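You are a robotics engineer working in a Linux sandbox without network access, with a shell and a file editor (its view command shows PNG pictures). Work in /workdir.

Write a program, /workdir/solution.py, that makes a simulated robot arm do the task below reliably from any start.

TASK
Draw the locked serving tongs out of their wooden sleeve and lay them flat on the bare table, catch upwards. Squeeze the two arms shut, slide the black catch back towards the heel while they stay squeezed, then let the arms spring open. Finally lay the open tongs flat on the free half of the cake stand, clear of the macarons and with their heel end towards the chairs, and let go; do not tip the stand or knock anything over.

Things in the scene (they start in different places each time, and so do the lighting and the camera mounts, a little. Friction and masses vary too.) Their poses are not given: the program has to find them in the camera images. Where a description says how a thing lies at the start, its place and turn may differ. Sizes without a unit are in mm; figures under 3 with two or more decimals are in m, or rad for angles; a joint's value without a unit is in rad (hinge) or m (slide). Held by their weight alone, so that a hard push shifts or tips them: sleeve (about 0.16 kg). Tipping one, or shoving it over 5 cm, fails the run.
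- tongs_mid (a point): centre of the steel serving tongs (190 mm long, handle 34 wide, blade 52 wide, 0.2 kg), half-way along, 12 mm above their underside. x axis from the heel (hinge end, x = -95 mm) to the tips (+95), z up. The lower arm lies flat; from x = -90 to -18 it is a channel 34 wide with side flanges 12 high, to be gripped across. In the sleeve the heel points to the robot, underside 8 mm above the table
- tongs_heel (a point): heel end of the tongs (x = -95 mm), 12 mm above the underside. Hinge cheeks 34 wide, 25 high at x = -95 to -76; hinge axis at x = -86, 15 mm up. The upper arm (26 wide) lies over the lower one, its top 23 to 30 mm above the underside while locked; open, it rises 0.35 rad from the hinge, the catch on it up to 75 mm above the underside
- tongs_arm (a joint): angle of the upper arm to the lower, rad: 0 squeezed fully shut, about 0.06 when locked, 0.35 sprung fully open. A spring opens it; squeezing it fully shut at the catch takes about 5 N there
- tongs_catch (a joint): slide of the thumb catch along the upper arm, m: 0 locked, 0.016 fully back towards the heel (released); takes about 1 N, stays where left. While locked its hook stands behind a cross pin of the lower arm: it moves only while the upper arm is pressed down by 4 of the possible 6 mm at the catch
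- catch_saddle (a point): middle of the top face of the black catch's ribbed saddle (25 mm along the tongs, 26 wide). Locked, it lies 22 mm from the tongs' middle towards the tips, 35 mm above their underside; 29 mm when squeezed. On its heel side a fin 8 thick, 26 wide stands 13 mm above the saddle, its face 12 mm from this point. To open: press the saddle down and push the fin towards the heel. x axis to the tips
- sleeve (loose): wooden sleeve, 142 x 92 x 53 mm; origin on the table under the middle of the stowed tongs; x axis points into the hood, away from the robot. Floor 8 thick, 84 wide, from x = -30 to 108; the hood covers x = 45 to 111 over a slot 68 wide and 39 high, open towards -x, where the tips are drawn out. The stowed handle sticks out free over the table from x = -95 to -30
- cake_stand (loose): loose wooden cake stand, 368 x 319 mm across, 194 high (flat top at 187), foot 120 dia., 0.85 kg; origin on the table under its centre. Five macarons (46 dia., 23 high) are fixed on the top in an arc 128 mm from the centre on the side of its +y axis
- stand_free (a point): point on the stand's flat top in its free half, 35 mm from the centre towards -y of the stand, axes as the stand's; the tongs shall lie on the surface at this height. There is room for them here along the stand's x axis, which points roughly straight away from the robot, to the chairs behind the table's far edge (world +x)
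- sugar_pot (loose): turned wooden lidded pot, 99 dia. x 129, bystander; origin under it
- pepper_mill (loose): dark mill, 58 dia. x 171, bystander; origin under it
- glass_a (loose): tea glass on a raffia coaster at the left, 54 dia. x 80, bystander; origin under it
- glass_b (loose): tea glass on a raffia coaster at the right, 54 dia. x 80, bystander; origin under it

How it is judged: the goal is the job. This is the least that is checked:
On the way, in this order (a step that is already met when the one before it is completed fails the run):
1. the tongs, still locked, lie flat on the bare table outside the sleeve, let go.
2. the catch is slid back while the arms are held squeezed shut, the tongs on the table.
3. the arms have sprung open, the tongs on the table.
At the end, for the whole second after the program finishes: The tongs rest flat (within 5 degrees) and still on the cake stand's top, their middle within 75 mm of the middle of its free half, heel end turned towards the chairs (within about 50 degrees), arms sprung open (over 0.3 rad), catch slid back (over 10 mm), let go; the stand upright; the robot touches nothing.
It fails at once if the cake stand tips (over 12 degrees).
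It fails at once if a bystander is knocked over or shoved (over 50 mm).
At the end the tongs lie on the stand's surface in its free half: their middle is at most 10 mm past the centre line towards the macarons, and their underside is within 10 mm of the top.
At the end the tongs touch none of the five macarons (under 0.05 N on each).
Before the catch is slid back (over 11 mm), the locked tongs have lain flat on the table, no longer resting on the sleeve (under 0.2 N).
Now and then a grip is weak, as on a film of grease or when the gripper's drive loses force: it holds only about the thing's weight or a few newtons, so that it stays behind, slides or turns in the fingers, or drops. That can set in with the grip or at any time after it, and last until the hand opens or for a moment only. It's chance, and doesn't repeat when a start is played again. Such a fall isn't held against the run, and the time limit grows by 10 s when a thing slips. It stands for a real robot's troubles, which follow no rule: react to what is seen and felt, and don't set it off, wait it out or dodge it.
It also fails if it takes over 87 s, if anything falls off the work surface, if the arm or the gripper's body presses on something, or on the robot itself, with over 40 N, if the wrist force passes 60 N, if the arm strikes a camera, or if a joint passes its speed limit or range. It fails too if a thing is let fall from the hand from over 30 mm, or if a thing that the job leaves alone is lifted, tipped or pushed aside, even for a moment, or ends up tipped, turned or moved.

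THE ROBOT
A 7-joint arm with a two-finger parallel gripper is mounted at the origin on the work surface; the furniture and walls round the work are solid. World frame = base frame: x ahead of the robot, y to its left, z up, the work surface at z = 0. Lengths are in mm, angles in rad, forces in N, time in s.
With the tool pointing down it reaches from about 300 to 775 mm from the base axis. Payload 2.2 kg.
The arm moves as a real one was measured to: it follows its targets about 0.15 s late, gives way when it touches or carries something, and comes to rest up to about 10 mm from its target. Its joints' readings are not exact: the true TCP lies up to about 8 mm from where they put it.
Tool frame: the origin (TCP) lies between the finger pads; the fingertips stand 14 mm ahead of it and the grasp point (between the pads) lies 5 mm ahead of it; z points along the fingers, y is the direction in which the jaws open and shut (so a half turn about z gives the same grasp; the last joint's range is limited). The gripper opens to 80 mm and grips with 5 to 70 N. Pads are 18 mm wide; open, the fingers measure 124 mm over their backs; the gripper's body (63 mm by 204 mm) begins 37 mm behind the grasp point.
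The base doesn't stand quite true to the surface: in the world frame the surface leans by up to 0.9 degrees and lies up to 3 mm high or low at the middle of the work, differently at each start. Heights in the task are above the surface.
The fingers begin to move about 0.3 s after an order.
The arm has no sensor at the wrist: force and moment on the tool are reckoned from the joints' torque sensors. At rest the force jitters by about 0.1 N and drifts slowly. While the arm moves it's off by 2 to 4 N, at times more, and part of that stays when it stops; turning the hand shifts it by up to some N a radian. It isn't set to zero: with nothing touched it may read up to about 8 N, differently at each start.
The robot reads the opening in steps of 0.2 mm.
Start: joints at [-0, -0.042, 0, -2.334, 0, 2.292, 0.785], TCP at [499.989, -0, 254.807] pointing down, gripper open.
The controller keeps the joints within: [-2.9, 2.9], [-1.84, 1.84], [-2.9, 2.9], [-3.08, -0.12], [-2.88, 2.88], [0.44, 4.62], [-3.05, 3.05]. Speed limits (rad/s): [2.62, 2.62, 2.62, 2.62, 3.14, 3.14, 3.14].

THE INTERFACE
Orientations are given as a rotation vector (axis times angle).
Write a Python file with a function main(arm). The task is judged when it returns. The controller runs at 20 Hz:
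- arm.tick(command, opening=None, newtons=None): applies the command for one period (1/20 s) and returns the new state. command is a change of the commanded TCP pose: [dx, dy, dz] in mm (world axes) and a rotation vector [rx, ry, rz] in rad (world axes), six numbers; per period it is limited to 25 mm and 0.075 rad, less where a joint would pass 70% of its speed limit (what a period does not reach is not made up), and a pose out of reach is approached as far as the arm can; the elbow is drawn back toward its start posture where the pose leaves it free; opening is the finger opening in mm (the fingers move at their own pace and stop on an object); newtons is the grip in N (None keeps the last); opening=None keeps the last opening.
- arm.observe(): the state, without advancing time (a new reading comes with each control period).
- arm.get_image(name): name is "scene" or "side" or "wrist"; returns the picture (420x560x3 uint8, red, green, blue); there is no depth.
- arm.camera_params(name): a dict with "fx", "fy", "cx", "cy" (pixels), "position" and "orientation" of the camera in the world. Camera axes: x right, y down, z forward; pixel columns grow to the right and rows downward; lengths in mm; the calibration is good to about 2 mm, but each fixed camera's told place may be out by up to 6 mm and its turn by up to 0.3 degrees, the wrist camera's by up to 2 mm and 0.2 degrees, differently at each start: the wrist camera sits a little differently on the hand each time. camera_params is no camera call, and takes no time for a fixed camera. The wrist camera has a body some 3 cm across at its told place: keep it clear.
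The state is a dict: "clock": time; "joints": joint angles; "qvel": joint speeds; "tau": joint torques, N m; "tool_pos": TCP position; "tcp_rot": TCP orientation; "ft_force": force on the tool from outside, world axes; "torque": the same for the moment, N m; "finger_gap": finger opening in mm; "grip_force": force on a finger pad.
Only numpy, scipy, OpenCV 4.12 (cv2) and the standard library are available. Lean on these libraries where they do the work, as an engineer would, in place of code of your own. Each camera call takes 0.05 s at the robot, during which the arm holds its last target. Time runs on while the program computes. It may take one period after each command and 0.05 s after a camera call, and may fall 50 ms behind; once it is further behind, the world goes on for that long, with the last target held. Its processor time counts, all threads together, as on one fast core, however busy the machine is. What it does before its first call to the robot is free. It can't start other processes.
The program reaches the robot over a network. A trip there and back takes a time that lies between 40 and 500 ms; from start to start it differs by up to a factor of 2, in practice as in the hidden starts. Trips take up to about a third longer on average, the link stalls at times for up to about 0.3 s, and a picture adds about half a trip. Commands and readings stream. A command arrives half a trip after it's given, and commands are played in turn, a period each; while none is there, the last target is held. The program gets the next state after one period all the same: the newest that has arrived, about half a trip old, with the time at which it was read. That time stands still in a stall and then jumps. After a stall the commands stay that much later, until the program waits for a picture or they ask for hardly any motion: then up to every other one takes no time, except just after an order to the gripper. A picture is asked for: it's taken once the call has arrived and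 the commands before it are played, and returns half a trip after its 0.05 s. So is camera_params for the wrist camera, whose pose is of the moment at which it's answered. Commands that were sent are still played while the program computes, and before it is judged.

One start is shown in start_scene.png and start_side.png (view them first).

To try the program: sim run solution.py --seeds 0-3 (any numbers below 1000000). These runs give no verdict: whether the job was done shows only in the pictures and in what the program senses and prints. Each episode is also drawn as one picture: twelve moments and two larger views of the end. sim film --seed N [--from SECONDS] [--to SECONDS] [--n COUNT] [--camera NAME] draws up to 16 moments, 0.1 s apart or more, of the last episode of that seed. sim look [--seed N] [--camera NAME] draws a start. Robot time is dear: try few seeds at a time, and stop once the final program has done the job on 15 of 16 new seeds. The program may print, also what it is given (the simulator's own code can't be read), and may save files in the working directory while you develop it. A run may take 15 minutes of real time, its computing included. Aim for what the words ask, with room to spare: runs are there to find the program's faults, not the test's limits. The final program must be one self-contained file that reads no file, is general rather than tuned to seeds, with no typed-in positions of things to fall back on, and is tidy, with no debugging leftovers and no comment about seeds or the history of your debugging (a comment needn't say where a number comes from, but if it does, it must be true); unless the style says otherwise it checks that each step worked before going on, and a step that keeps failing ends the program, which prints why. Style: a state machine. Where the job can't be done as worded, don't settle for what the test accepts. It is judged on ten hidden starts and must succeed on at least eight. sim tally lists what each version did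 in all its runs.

View /workdir/start_scene.png

View /workdir/start_side.png

```bash
cd /workdir; ls -la; sim --help; nproc; python3 -V
```

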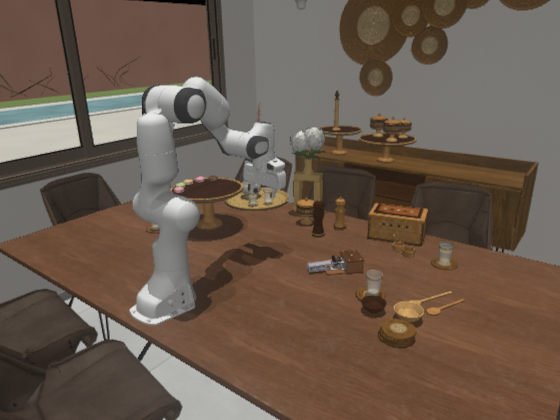

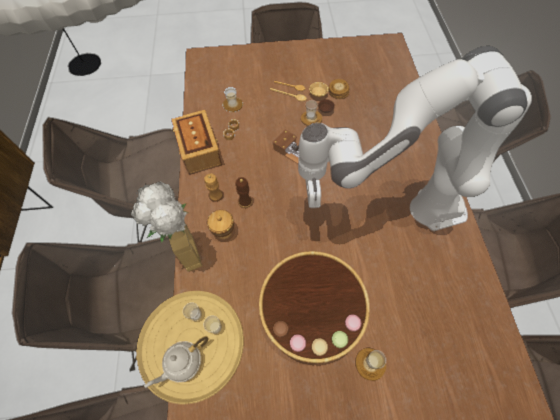

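```text
total 576
drwxr-xr-x  3 agent agent   4096 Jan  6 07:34 .
drwxr-xr-x 23 root  root    4096 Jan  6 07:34 ..
drwxr-xr-x  2 agent agent   4096 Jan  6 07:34 pics
-rw-r--r--  1 agent agent 278171 Jan  1  1970 start_scene.png
-rw-r--r--  1 agent agent 297975 Jan  1  1970 start_side.png
usage: sim [-h] {run,look,film,tally} ...

positional arguments:
  {run,look,film,tally}

options:
  -h, --help            show this help message and exit
4
Python 3.13.15
```

```bash
cd /workdir; for c in run look film tally; do sim $c --help; done; ls pics; sim tally; python3 -c "import scipy,numpy,cv2;print(scipy.__version__,numpy.__version__)"; pip list 2>/dev/null
```

```bash
cd /workdir; sim look --seed 1 --camera wrist; sim look --seed 1;  ls pics
```

```text
usage: sim run [-h] [--seeds SEEDS] [--film] program

positional arguments:
  program

options:
  -h, --help     show this help message and exit
  --seeds SEEDS
  --film
usage: sim look [-h] [--seed SEED] [--camera CAMERA]

options:
  -h, --help       show this help message and exit
  --seed SEED
  --camera CAMERA
usage: sim film [-h] [--seed SEED] [--from START] [--to STOP] [--n N]
                [--camera CAMERA]

options:
  -h, --help       show this help message and exit
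  --seed SEED
  --from START
  --to STOP
  --n N
  --camera CAMERA
usage: sim tally [-h] [program]

positional arguments:
  program

options:
  -h, --help  show this help message and exit
no runs yet
1.16.1 2.3.5
```

```text
picture: /workdir/pics/look_1.png
picture: /workdir/pics/look_2.png
look_1.png
look_2.png
```

View /workdir/pics/look_1.png

View /workdir/pics/look_2.png

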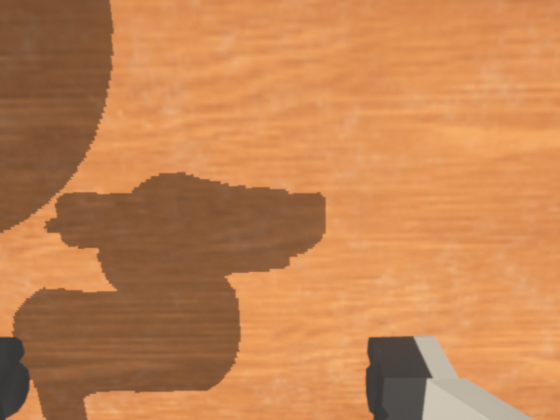

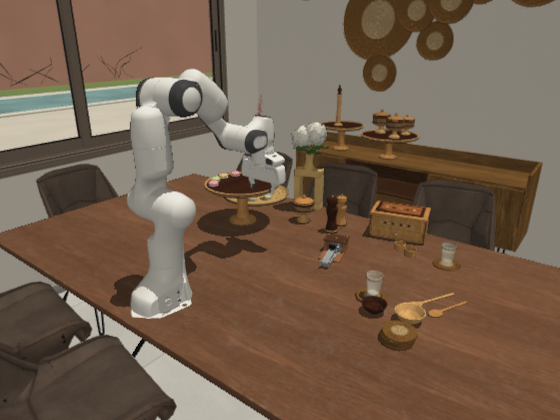

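```bash
cd /workdir; for s in 0 1 2 3 4 5 6 7 8 9 10 11; do sim look --seed $s --camera side; done; python3 -c "
import cv2,numpy as np
ims=[cv2.imread(f'pics/look_{i}.png') for i in range(3,15)]
print(ims[0].shape)
cv2.imwrite('m.png',np.vstack([np.hstack([i[40:400,130:500] for i in ims[r*4:r*4+4]]) for r in range(3)]))"
```

View /workdir/m.png

```text
picture: /workdir/pics/look_3.png
picture: /workdir/pics/look_4.png
picture: /workdir/pics/look_5.png
picture: /workdir/pics/look_6.png
picture: /workdir/pics/look_7.png
picture: /workdir/pics/look_8.png
picture: /workdir/pics/look_9.png
picture: /workdir/pics/look_10.png
picture: /workdir/pics/look_11.png
picture: /workdir/pics/look_12.png
picture: /workdir/pics/look_13.png
picture: /workdir/pics/look_14.png
(420, 560, 3)
```

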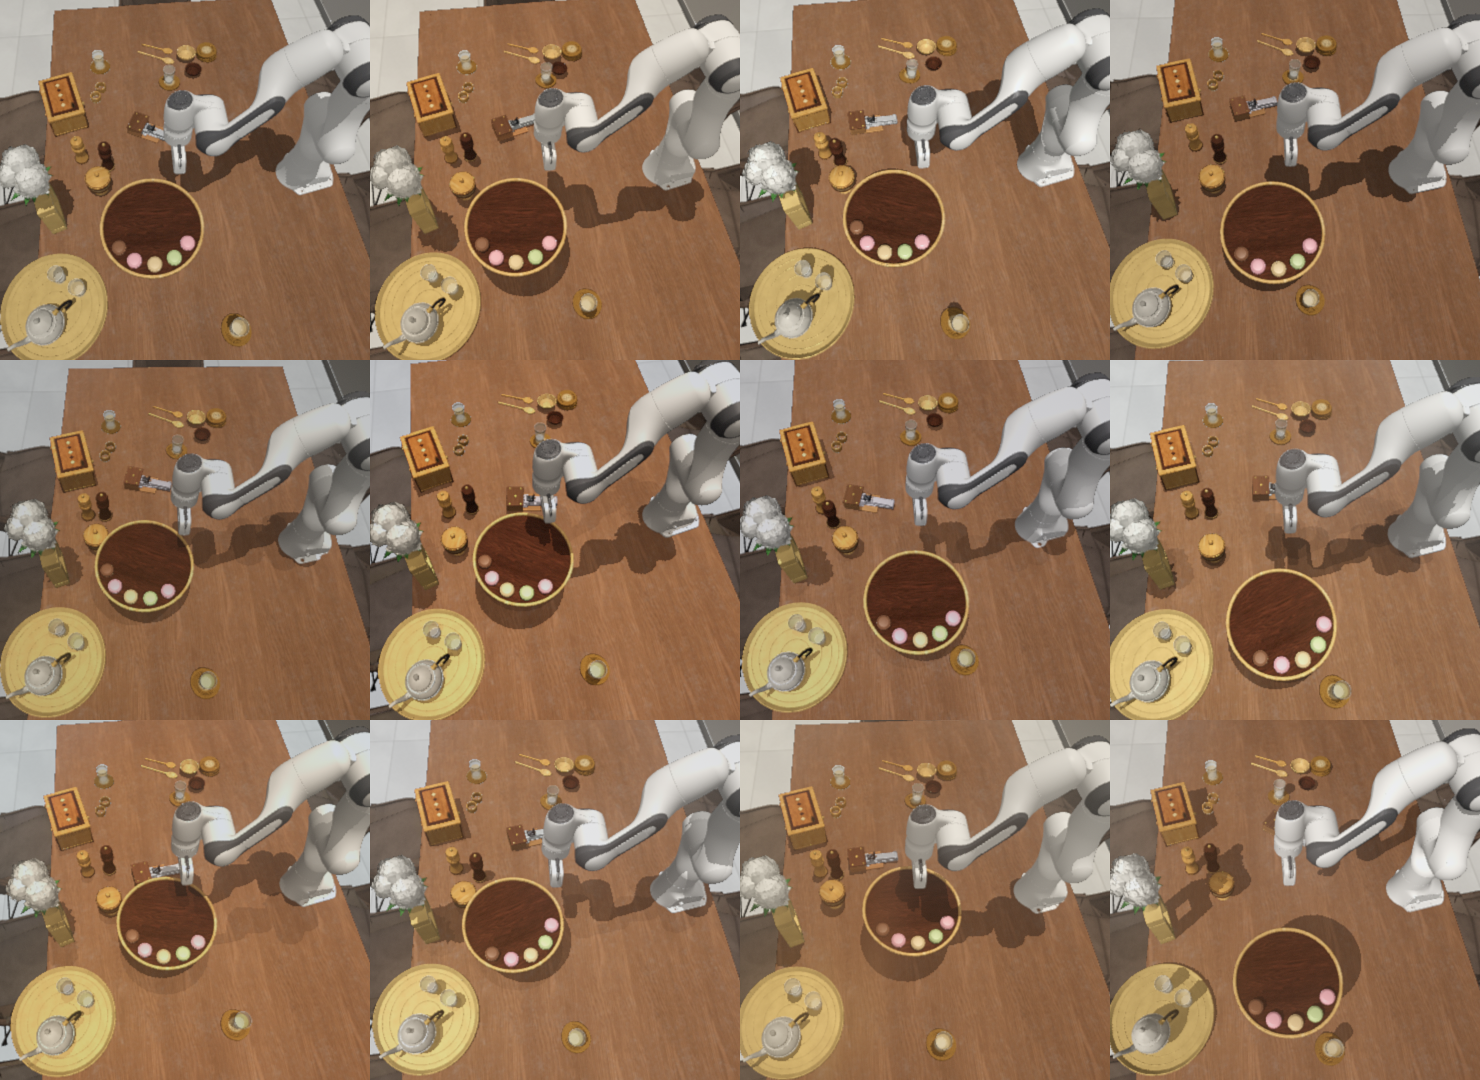

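```bash
cd /workdir; mkdir -p d; cat > probe1.py <<'E'
import numpy as np, cv2, pickle, time, os
from scipy.spatial.transform import Rotation as R
def main(arm):
    s=arm.observe(); print(s)
    tag=str(int(time.time()*10)%1000000)
    out=[]
    def snap(n):
        t=arm.observe()['clock']
        im=arm.get_image(n); t1=arm.observe()['clock'];p=arm.camera_params(n); s=arm.observe()
        out.append((n,im,p,s)); print(n,t,t1,s['clock'],p,s['tool_pos'],s['tcp_rot'],s['ft_force'])
    for n in('scene','side','wrist'): snap(n)
    cp=np.array(s['tool_pos'],float); cr=R.from_rotvec(s['tcp_rot'])
    def go(p,T):
        nonlocal cp
        p=np.array(p,float);n=int(T*20);p0=cp.copy()
        for i in range(1,n+1):
            u=i/n;u=u*u*(3-2*u);q=p0+(p-p0)*u
            arm.tick(list(q-cp)+[0,0,0]);cp=q
        for i in range(12):
            s=arm.tick([0]*6)
        print('at',p,np.round(s['tool_pos'],1))
    go([430,-150,420],1.5); snap('wrist'); snap('side');snap('scene')
    go([430,200,480],2); snap('wrist'); snap('side');snap('scene')
    go([450,-150,420],2)
    go([470,-170,260],1.2); snap('wrist')
    pickle.dump(out,open(f'/workdir/d/p1_{tag}.pkl','wb'));print(tag)
E
sim run probe1.py --seeds 0-0; ls d pics
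```

```text
seed 0: ran (14.86 s)
  peaks (forces smoothed over 0.04 s; joint_speed as a share of its limit): {'wrist_N': 1.3, 'joint_speed': 0.16}
  printed:
    {'clock': 0.0, 'joints': array([-1.14969747e-04, -4.22322706e-02,  1.29140423e-04, -2.33557906e+00,
           -1.88078575e-07,  2.29231289e+00,  7.85428456e-01]), 'qvel': array([-7.67053914e-04, -3.59962481e-04, -5.61294771e-04, -6.43568378e-05,
            1.02455905e-04,  1.05550203e-03,  2.87281240e-04]), 'tau': array([ -1.14173398, -28.10984656,  -1.17884994,  21.5476933 ,
             0.25071146,   2.15465769,  -0.04769423]), 'tool_pos': array([4.99476314e+02, 6.57406158e-03, 2.54456328e+02]), 'tcp_rot': array([ 3.14158662e+00, -2.71307527e-05, -1.62404343e-03]), 'ft_force': array([ 1.83286692,  1.95790151, -3.17966074]), 'torque': array([ 0.17591559, -0.27480649, -0.06903327]), 'grip_force': 0.0, 'finger_gap': 80.494}
    scene 0.0 0.2417 0.2417 {'fx': 439.5147868504891, 'fy': 439.5147868504891, 'cx': 275.26197948238257, 'cy': 207.08828174010193, 'position': array([ -796.46528474, -1084.77522304,   797.18322213]), 'orientation': array([-1.76228264,  0.8980095 , -0.56965096])} [ 4.99485612e+02 -4.19098747e-03  2.54460634e+02] [-3.14157842e+00  6.72560309e-05  1.55974662e-03] [ 1.82844363  1.89507874 -3.18408426]
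    side 0.2417 0.6167 0.6167 {'fx': 357.5290105653851, 'fy': 357.5290105653851, 'cx': 280.7820877637719, 'cy': 208.8114660936522, 'position': array([ 628.22011468,  615.95439538, 1300.77810848]), 'orientation': array([-0.13242366, -3.02933487,  0.74984979])} [4.99467490e+02 1.14936800e-02 2.54440716e+02] [ 3.14158332e+00  1.95397285e-05 -1.65137805e-03] [ 1.86820543  1.77029825 -3.16225404]
    wrist 0.6167 0.9333 1.1583 {'fx': 458.1123244835618, 'fy': 458.1123244835618, 'cx': 285.278963408358, 'cy': 211.5062601392381, 'position': array([565.10023159, -19.73844072, 332.91995677]), 'orientation': array([ 2.05253005, -2.05245903, -0.32409405])} [ 4.99487326e+02 -6.15832550e-03  2.54455364e+02] [ 3.14158726e+00 -1.27704639e-05 -1.55004203e-03] [ 1.85887754  1.76003732 -3.23669973]
    at [ 430. -150.  420.] [ 434.1 -148.2  416.8]
    wrist 3.2 3.7 3.875 {'fx': 458.1123244835618, 'fy': 458.1123244835618, 'cx': 285.278963408358, 'cy': 211.5062601392381, 'position': array([ 497.77862747, -169.50505979,  496.60788128]), 'orientation': array([ 2.05023428, -2.07697407, -0.31341534])} [ 433.69900923 -148.71137947  417.13668848] [-3.13905239  0.02102609 -0.02373822] [ 2.27417453  2.95609245 -4.52090861]
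    side 3.875 4.2667 4.2667 {'fx': 357.5290105653851, 'fy': 357.5290105653851, 'cx': 280.7820877637719, 'cy': 208.8114660936522, 'position': array([ 628.22011468,  615.95439538, 1300.77810848]), 'orientation': array([-0.13242366, -3.02933487,  0.74984979])} [ 433.69848766 -148.71814369  417.13342066] [-3.13906179  0.02100666 -0.02372069] [ 2.26155511  3.05866588 -4.48741184]
    scene 4.2667 4.5667 4.5667 {'fx': 439.5147868504891, 'fy': 439.5147868504891, 'cx': 275.26197948238257, 'cy': 207.08828174010193, 'position': array([ -796.46528474, -1084.77522304,   797.18322213]), 'orientation': array([-1.76228264,  0.8980095 , -0.56965096])} [ 433.70481655 -148.71687451  417.15868048] [-3.13905475  0.02099596 -0.02382084] [ 2.2532267   3.01272849 -4.48389165]
    at [430. 200. 480.] [430.5 198.5 477.3]
    wrist 7.1833 7.5583 7.7917 {'fx': 458.1123244835618, 'fy': 458.1123244835618, 'cx': 285.278963408358, 'cy': 211.5062601392381, 'position': array([494.20694275, 179.61406915, 556.70933623]), 'orientation': array([ 2.07951583, -2.05403217, -0.32331272])} [429.61337122 199.84481923 477.51230759] [-3.12694447 -0.01563834 -0.02268275] [ 1.81886206  2.77648197 -4.36675318]
    side 7.7917 8.0917 8.0917 {'fx': 357.5290105653851, 'fy': 357.5290105653851, 'cx': 280.7820877637719, 'cy': 208.8114660936522, 'position': array([ 628.22011468,  615.95439538, 1300.77810848]), 'orientation': array([-0.13242366, -3.02933487,  0.74984979])} [429.5983576  199.89785014 477.51721421] [-3.12689278 -0.01570844 -0.02269582] [ 1.88323932  2.77644125 -4.21162626]
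    scene 8.0917 8.4417 8.4417 {'fx': 439.5147868504891, 'fy': 439.5147868504891, 'cx': 275.26197948238257, 'cy': 207.08828174010193, 'position': array([ -796.46528474, -1084.77522304,   797.18322213]), 'orientation': array([-1.76228264,  0.8980095 , -0.56965096])} [429.59107821 199.89594871 477.51699102] [-3.12690439 -0.01565277 -0.02264811] [ 1.78370917  2.74507492 -4.18436095]
    at [ 450. -150.  420.] [ 445.8 -146.7  418.5]
    at [ 470. -170.  260.] [ 467.7 -169.6  258.9]
    wrist 12.8167 13.2583 13.475 {'fx': 458.1123244835618, 'fy': 458.1123244835618, 'cx': 285.278963408358, 'cy': 211.5062601392381, 'position': array([ 535.0241115 , -189.13169215,  336.09082674]), 'orientation': array([ 2.02565969, -2.04478789, -0.33586712])} [ 467.75910154 -169.72561786  258.95632514] [ 3.13064167 -0.01215448 -0.03775247] [ 1.8284403   2.9007946  -3.35038539]
    209538
seed 0 drawn, picture: /workdir/pics/film_1_0.png
1 run
d:
p1_209538.pkl

pics:
film_1_0.png
look_1.png
look_10.png
look_11.png
look_12.png
look_13.png
look_14.png
look_2.png
look_3.png
look_4.png
look_5.png
look_6.png
look_7.png
look_8.png
look_9.png
```

```bash
cd /workdir; python3 -c "
import pickle,cv2,numpy as np,glob
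o=pickle.load(open(glob.glob('d/p1*')[0],'rb'))
ims=[x[1][...,::-1] for x in o]
cv2.imwrite('m.png',np.vstack([np.hstack([ims[3],ims[4],ims[5]]),np.hstack([ims[6],ims[7],ims[9]])]))
cv2.imwrite('m2.png',cv2.resize(ims[9],None,fx=2.5,fy=2.5,interpolation=cv2.INTER_CUBIC))"
```

View /workdir/m.png

View /workdir/m2.png

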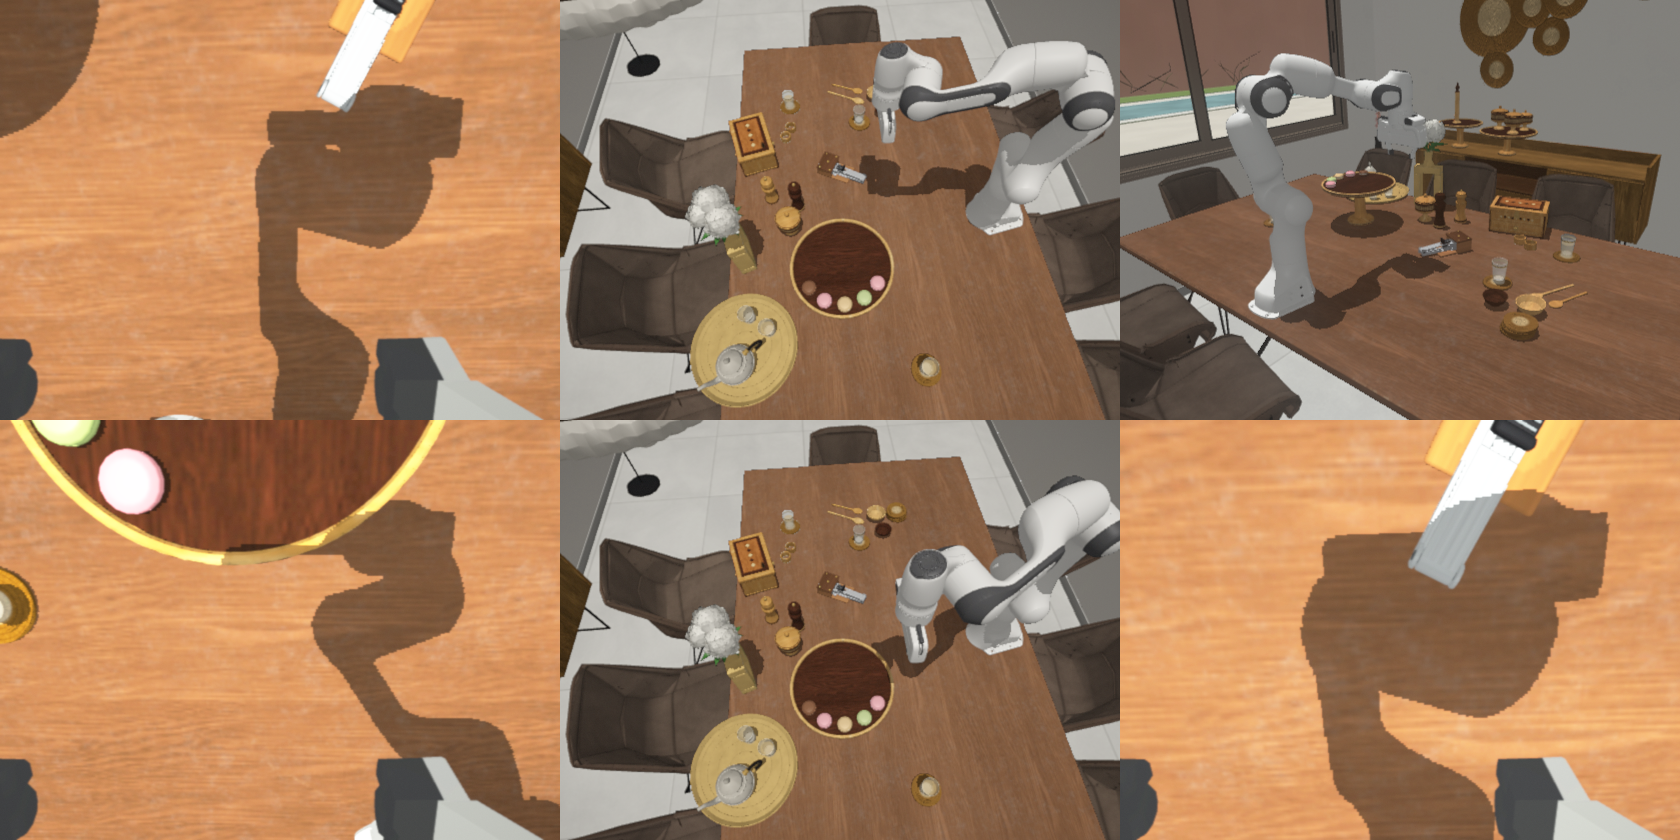

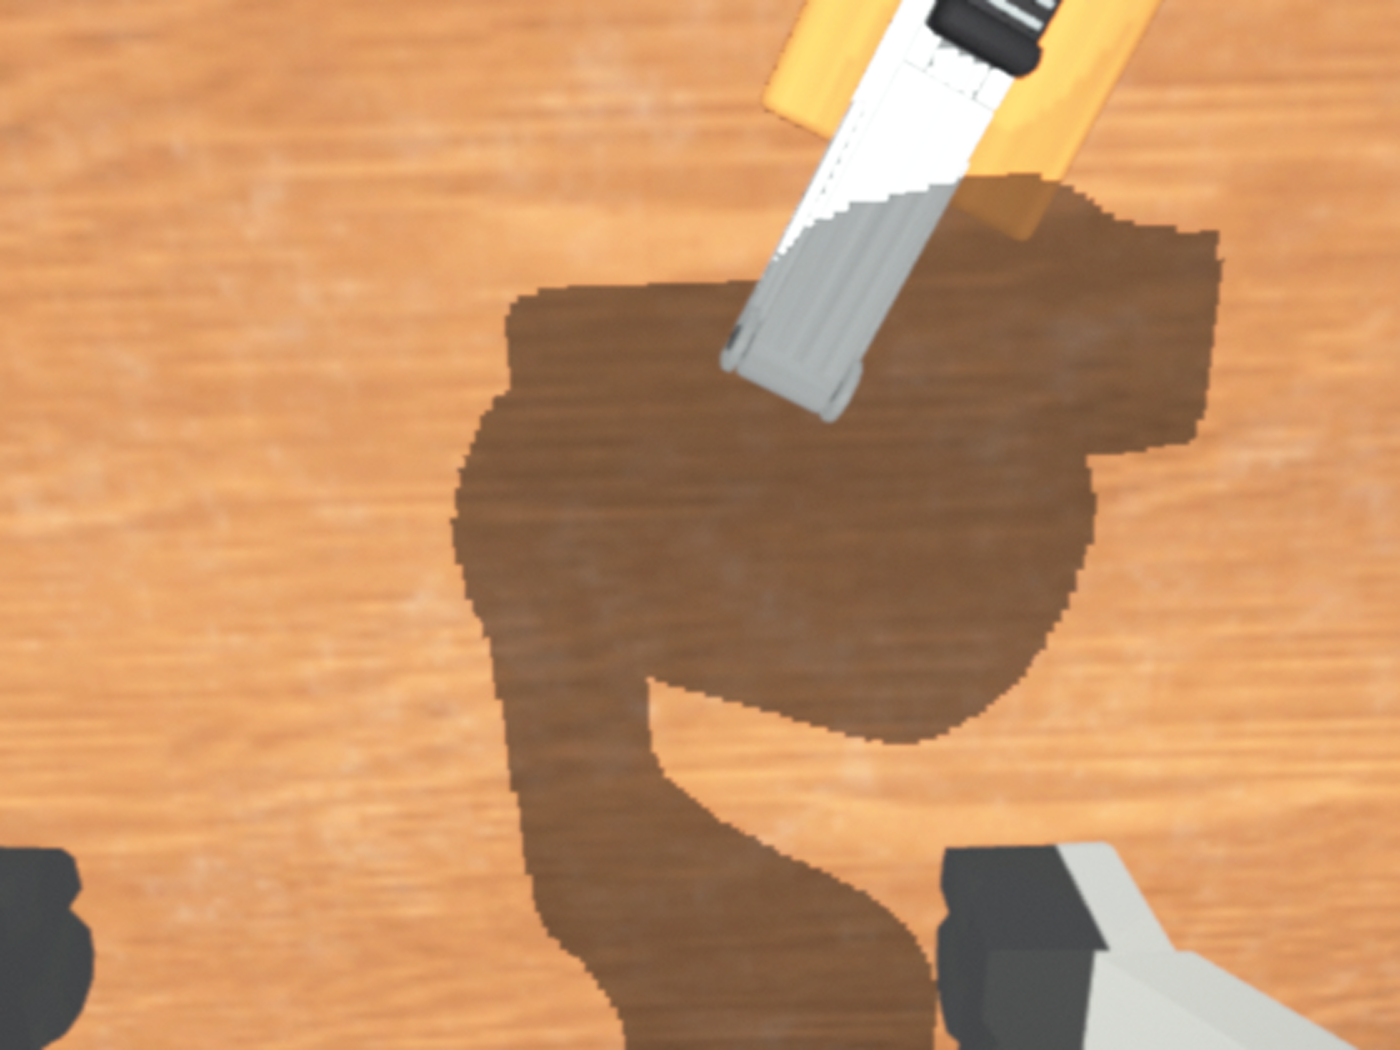

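```bash
cd /workdir; cat > an1.py <<'E'
import pickle,cv2,numpy as np,glob
from scipy.spatial.transform import Rotation as R
np.set_printoptions(precision=3,suppress=True)
o=pickle.load(open(glob.glob('d/p1*')[0],'rb'))
for n,im,p,s in o:
    if n=='wrist':
        Rt=R.from_rotvec(s['tcp_rot']);print(Rt.inv().apply(p['position']-s['tool_pos']),(Rt.inv()*R.from_rotvec(p['orientation'])).as_matrix().ravel())
def bp(p,u,v,z):
    d=R.from_rotvec(p['orientation']).apply([(u-p['cx'])/p['fx'],(v-p['cy'])/p['fy'],1]);return p['position']+d*(z-p['position'][2])/d[2]
print(bp(o[9][2],780/2.5,385/2.5,28),bp(o[9][2],985/2.5,40/2.5,50))
p=o[1][2]
print('tongs catch in side')
for i,(u,v) in enumerate([(150,128),(517,125),(868,122),(1253,106),(147,482),(525,497),(866,498),(1275,488),(155,870),(530,836),(872,858)]):
    print(i,bp(p,u%370+130,v%360+40,40))
print('stand')
for i,(u,v) in enumerate([(152,228),(515,228),(893,217),(1272,232),(144,565),(523,558),(916,602),(1281,624),(167,922),(512,924),(912,910),(1288,982)]):
    print(i,bp(p,u%370+130,v%360+40,190))
print('glass b',bp(p,299,123,0),'bowl',bp(p,323,110,0),'mill',bp(p,236,205,0),'pot',bp(p,228,226,0))
E
python3 an1.py
```

```text
[ 65.536  19.732 -78.529] [ 0.    -0.952 -0.307  1.     0.    -0.     0.    -0.307  0.952]
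[ 65.546  19.737 -78.539] [ 0.    -0.952 -0.307  1.     0.    -0.     0.    -0.307  0.952]
[ 65.538  19.736 -78.543] [ 0.    -0.952 -0.307  1.     0.    -0.     0.    -0.307  0.952]
[ 65.54   19.723 -78.527] [ 0.    -0.952 -0.307  1.     0.    -0.     0.    -0.307  0.952]
[ 468.722 -210.17    28.   ] [ 553.814 -255.074   50.   ]
tongs catch in side
0 [ 560.665 -241.82    40.   ]
1 [ 572.085 -258.275   40.   ]
2 [ 651.878 -280.958   40.   ]
3 [ 581.355 -360.387   40.   ]
4 [ 570.818 -273.749   40.   ]
5 [ 543.707 -194.857   40.   ]
6 [ 664.823 -200.632   40.   ]
7 [ 497.297 -236.19    40.   ]
8 [ 549.525 -131.905   40.   ]
9 [ 512.27  -300.161   40.   ]
10 [ 639.853 -198.416   40.   ]
stand
0 [595.502 247.928 190.   ]
1 [618.028 245.949 190.   ]
2 [588.93  210.858 190.   ]
3 [564.678 264.047 190.   ]
4 [615.047 166.165 190.   ]
5 [582.891 143.604 190.   ]
6 [523.795 300.538 190.   ]
7 [547.377 367.859 190.   ]
8 [537.501 162.173 190.   ]
9 [621.422 162.007 190.   ]
10 [515.804 119.876 190.   ]
11 [525.162 363.66  190.   ]
glass b [ 447.625 -515.014    0.   ] bowl [ 323.686 -585.221    0.   ] mill [ 755.628 -101.665    0.   ] pot [790.337  -8.551   0.   ]
```

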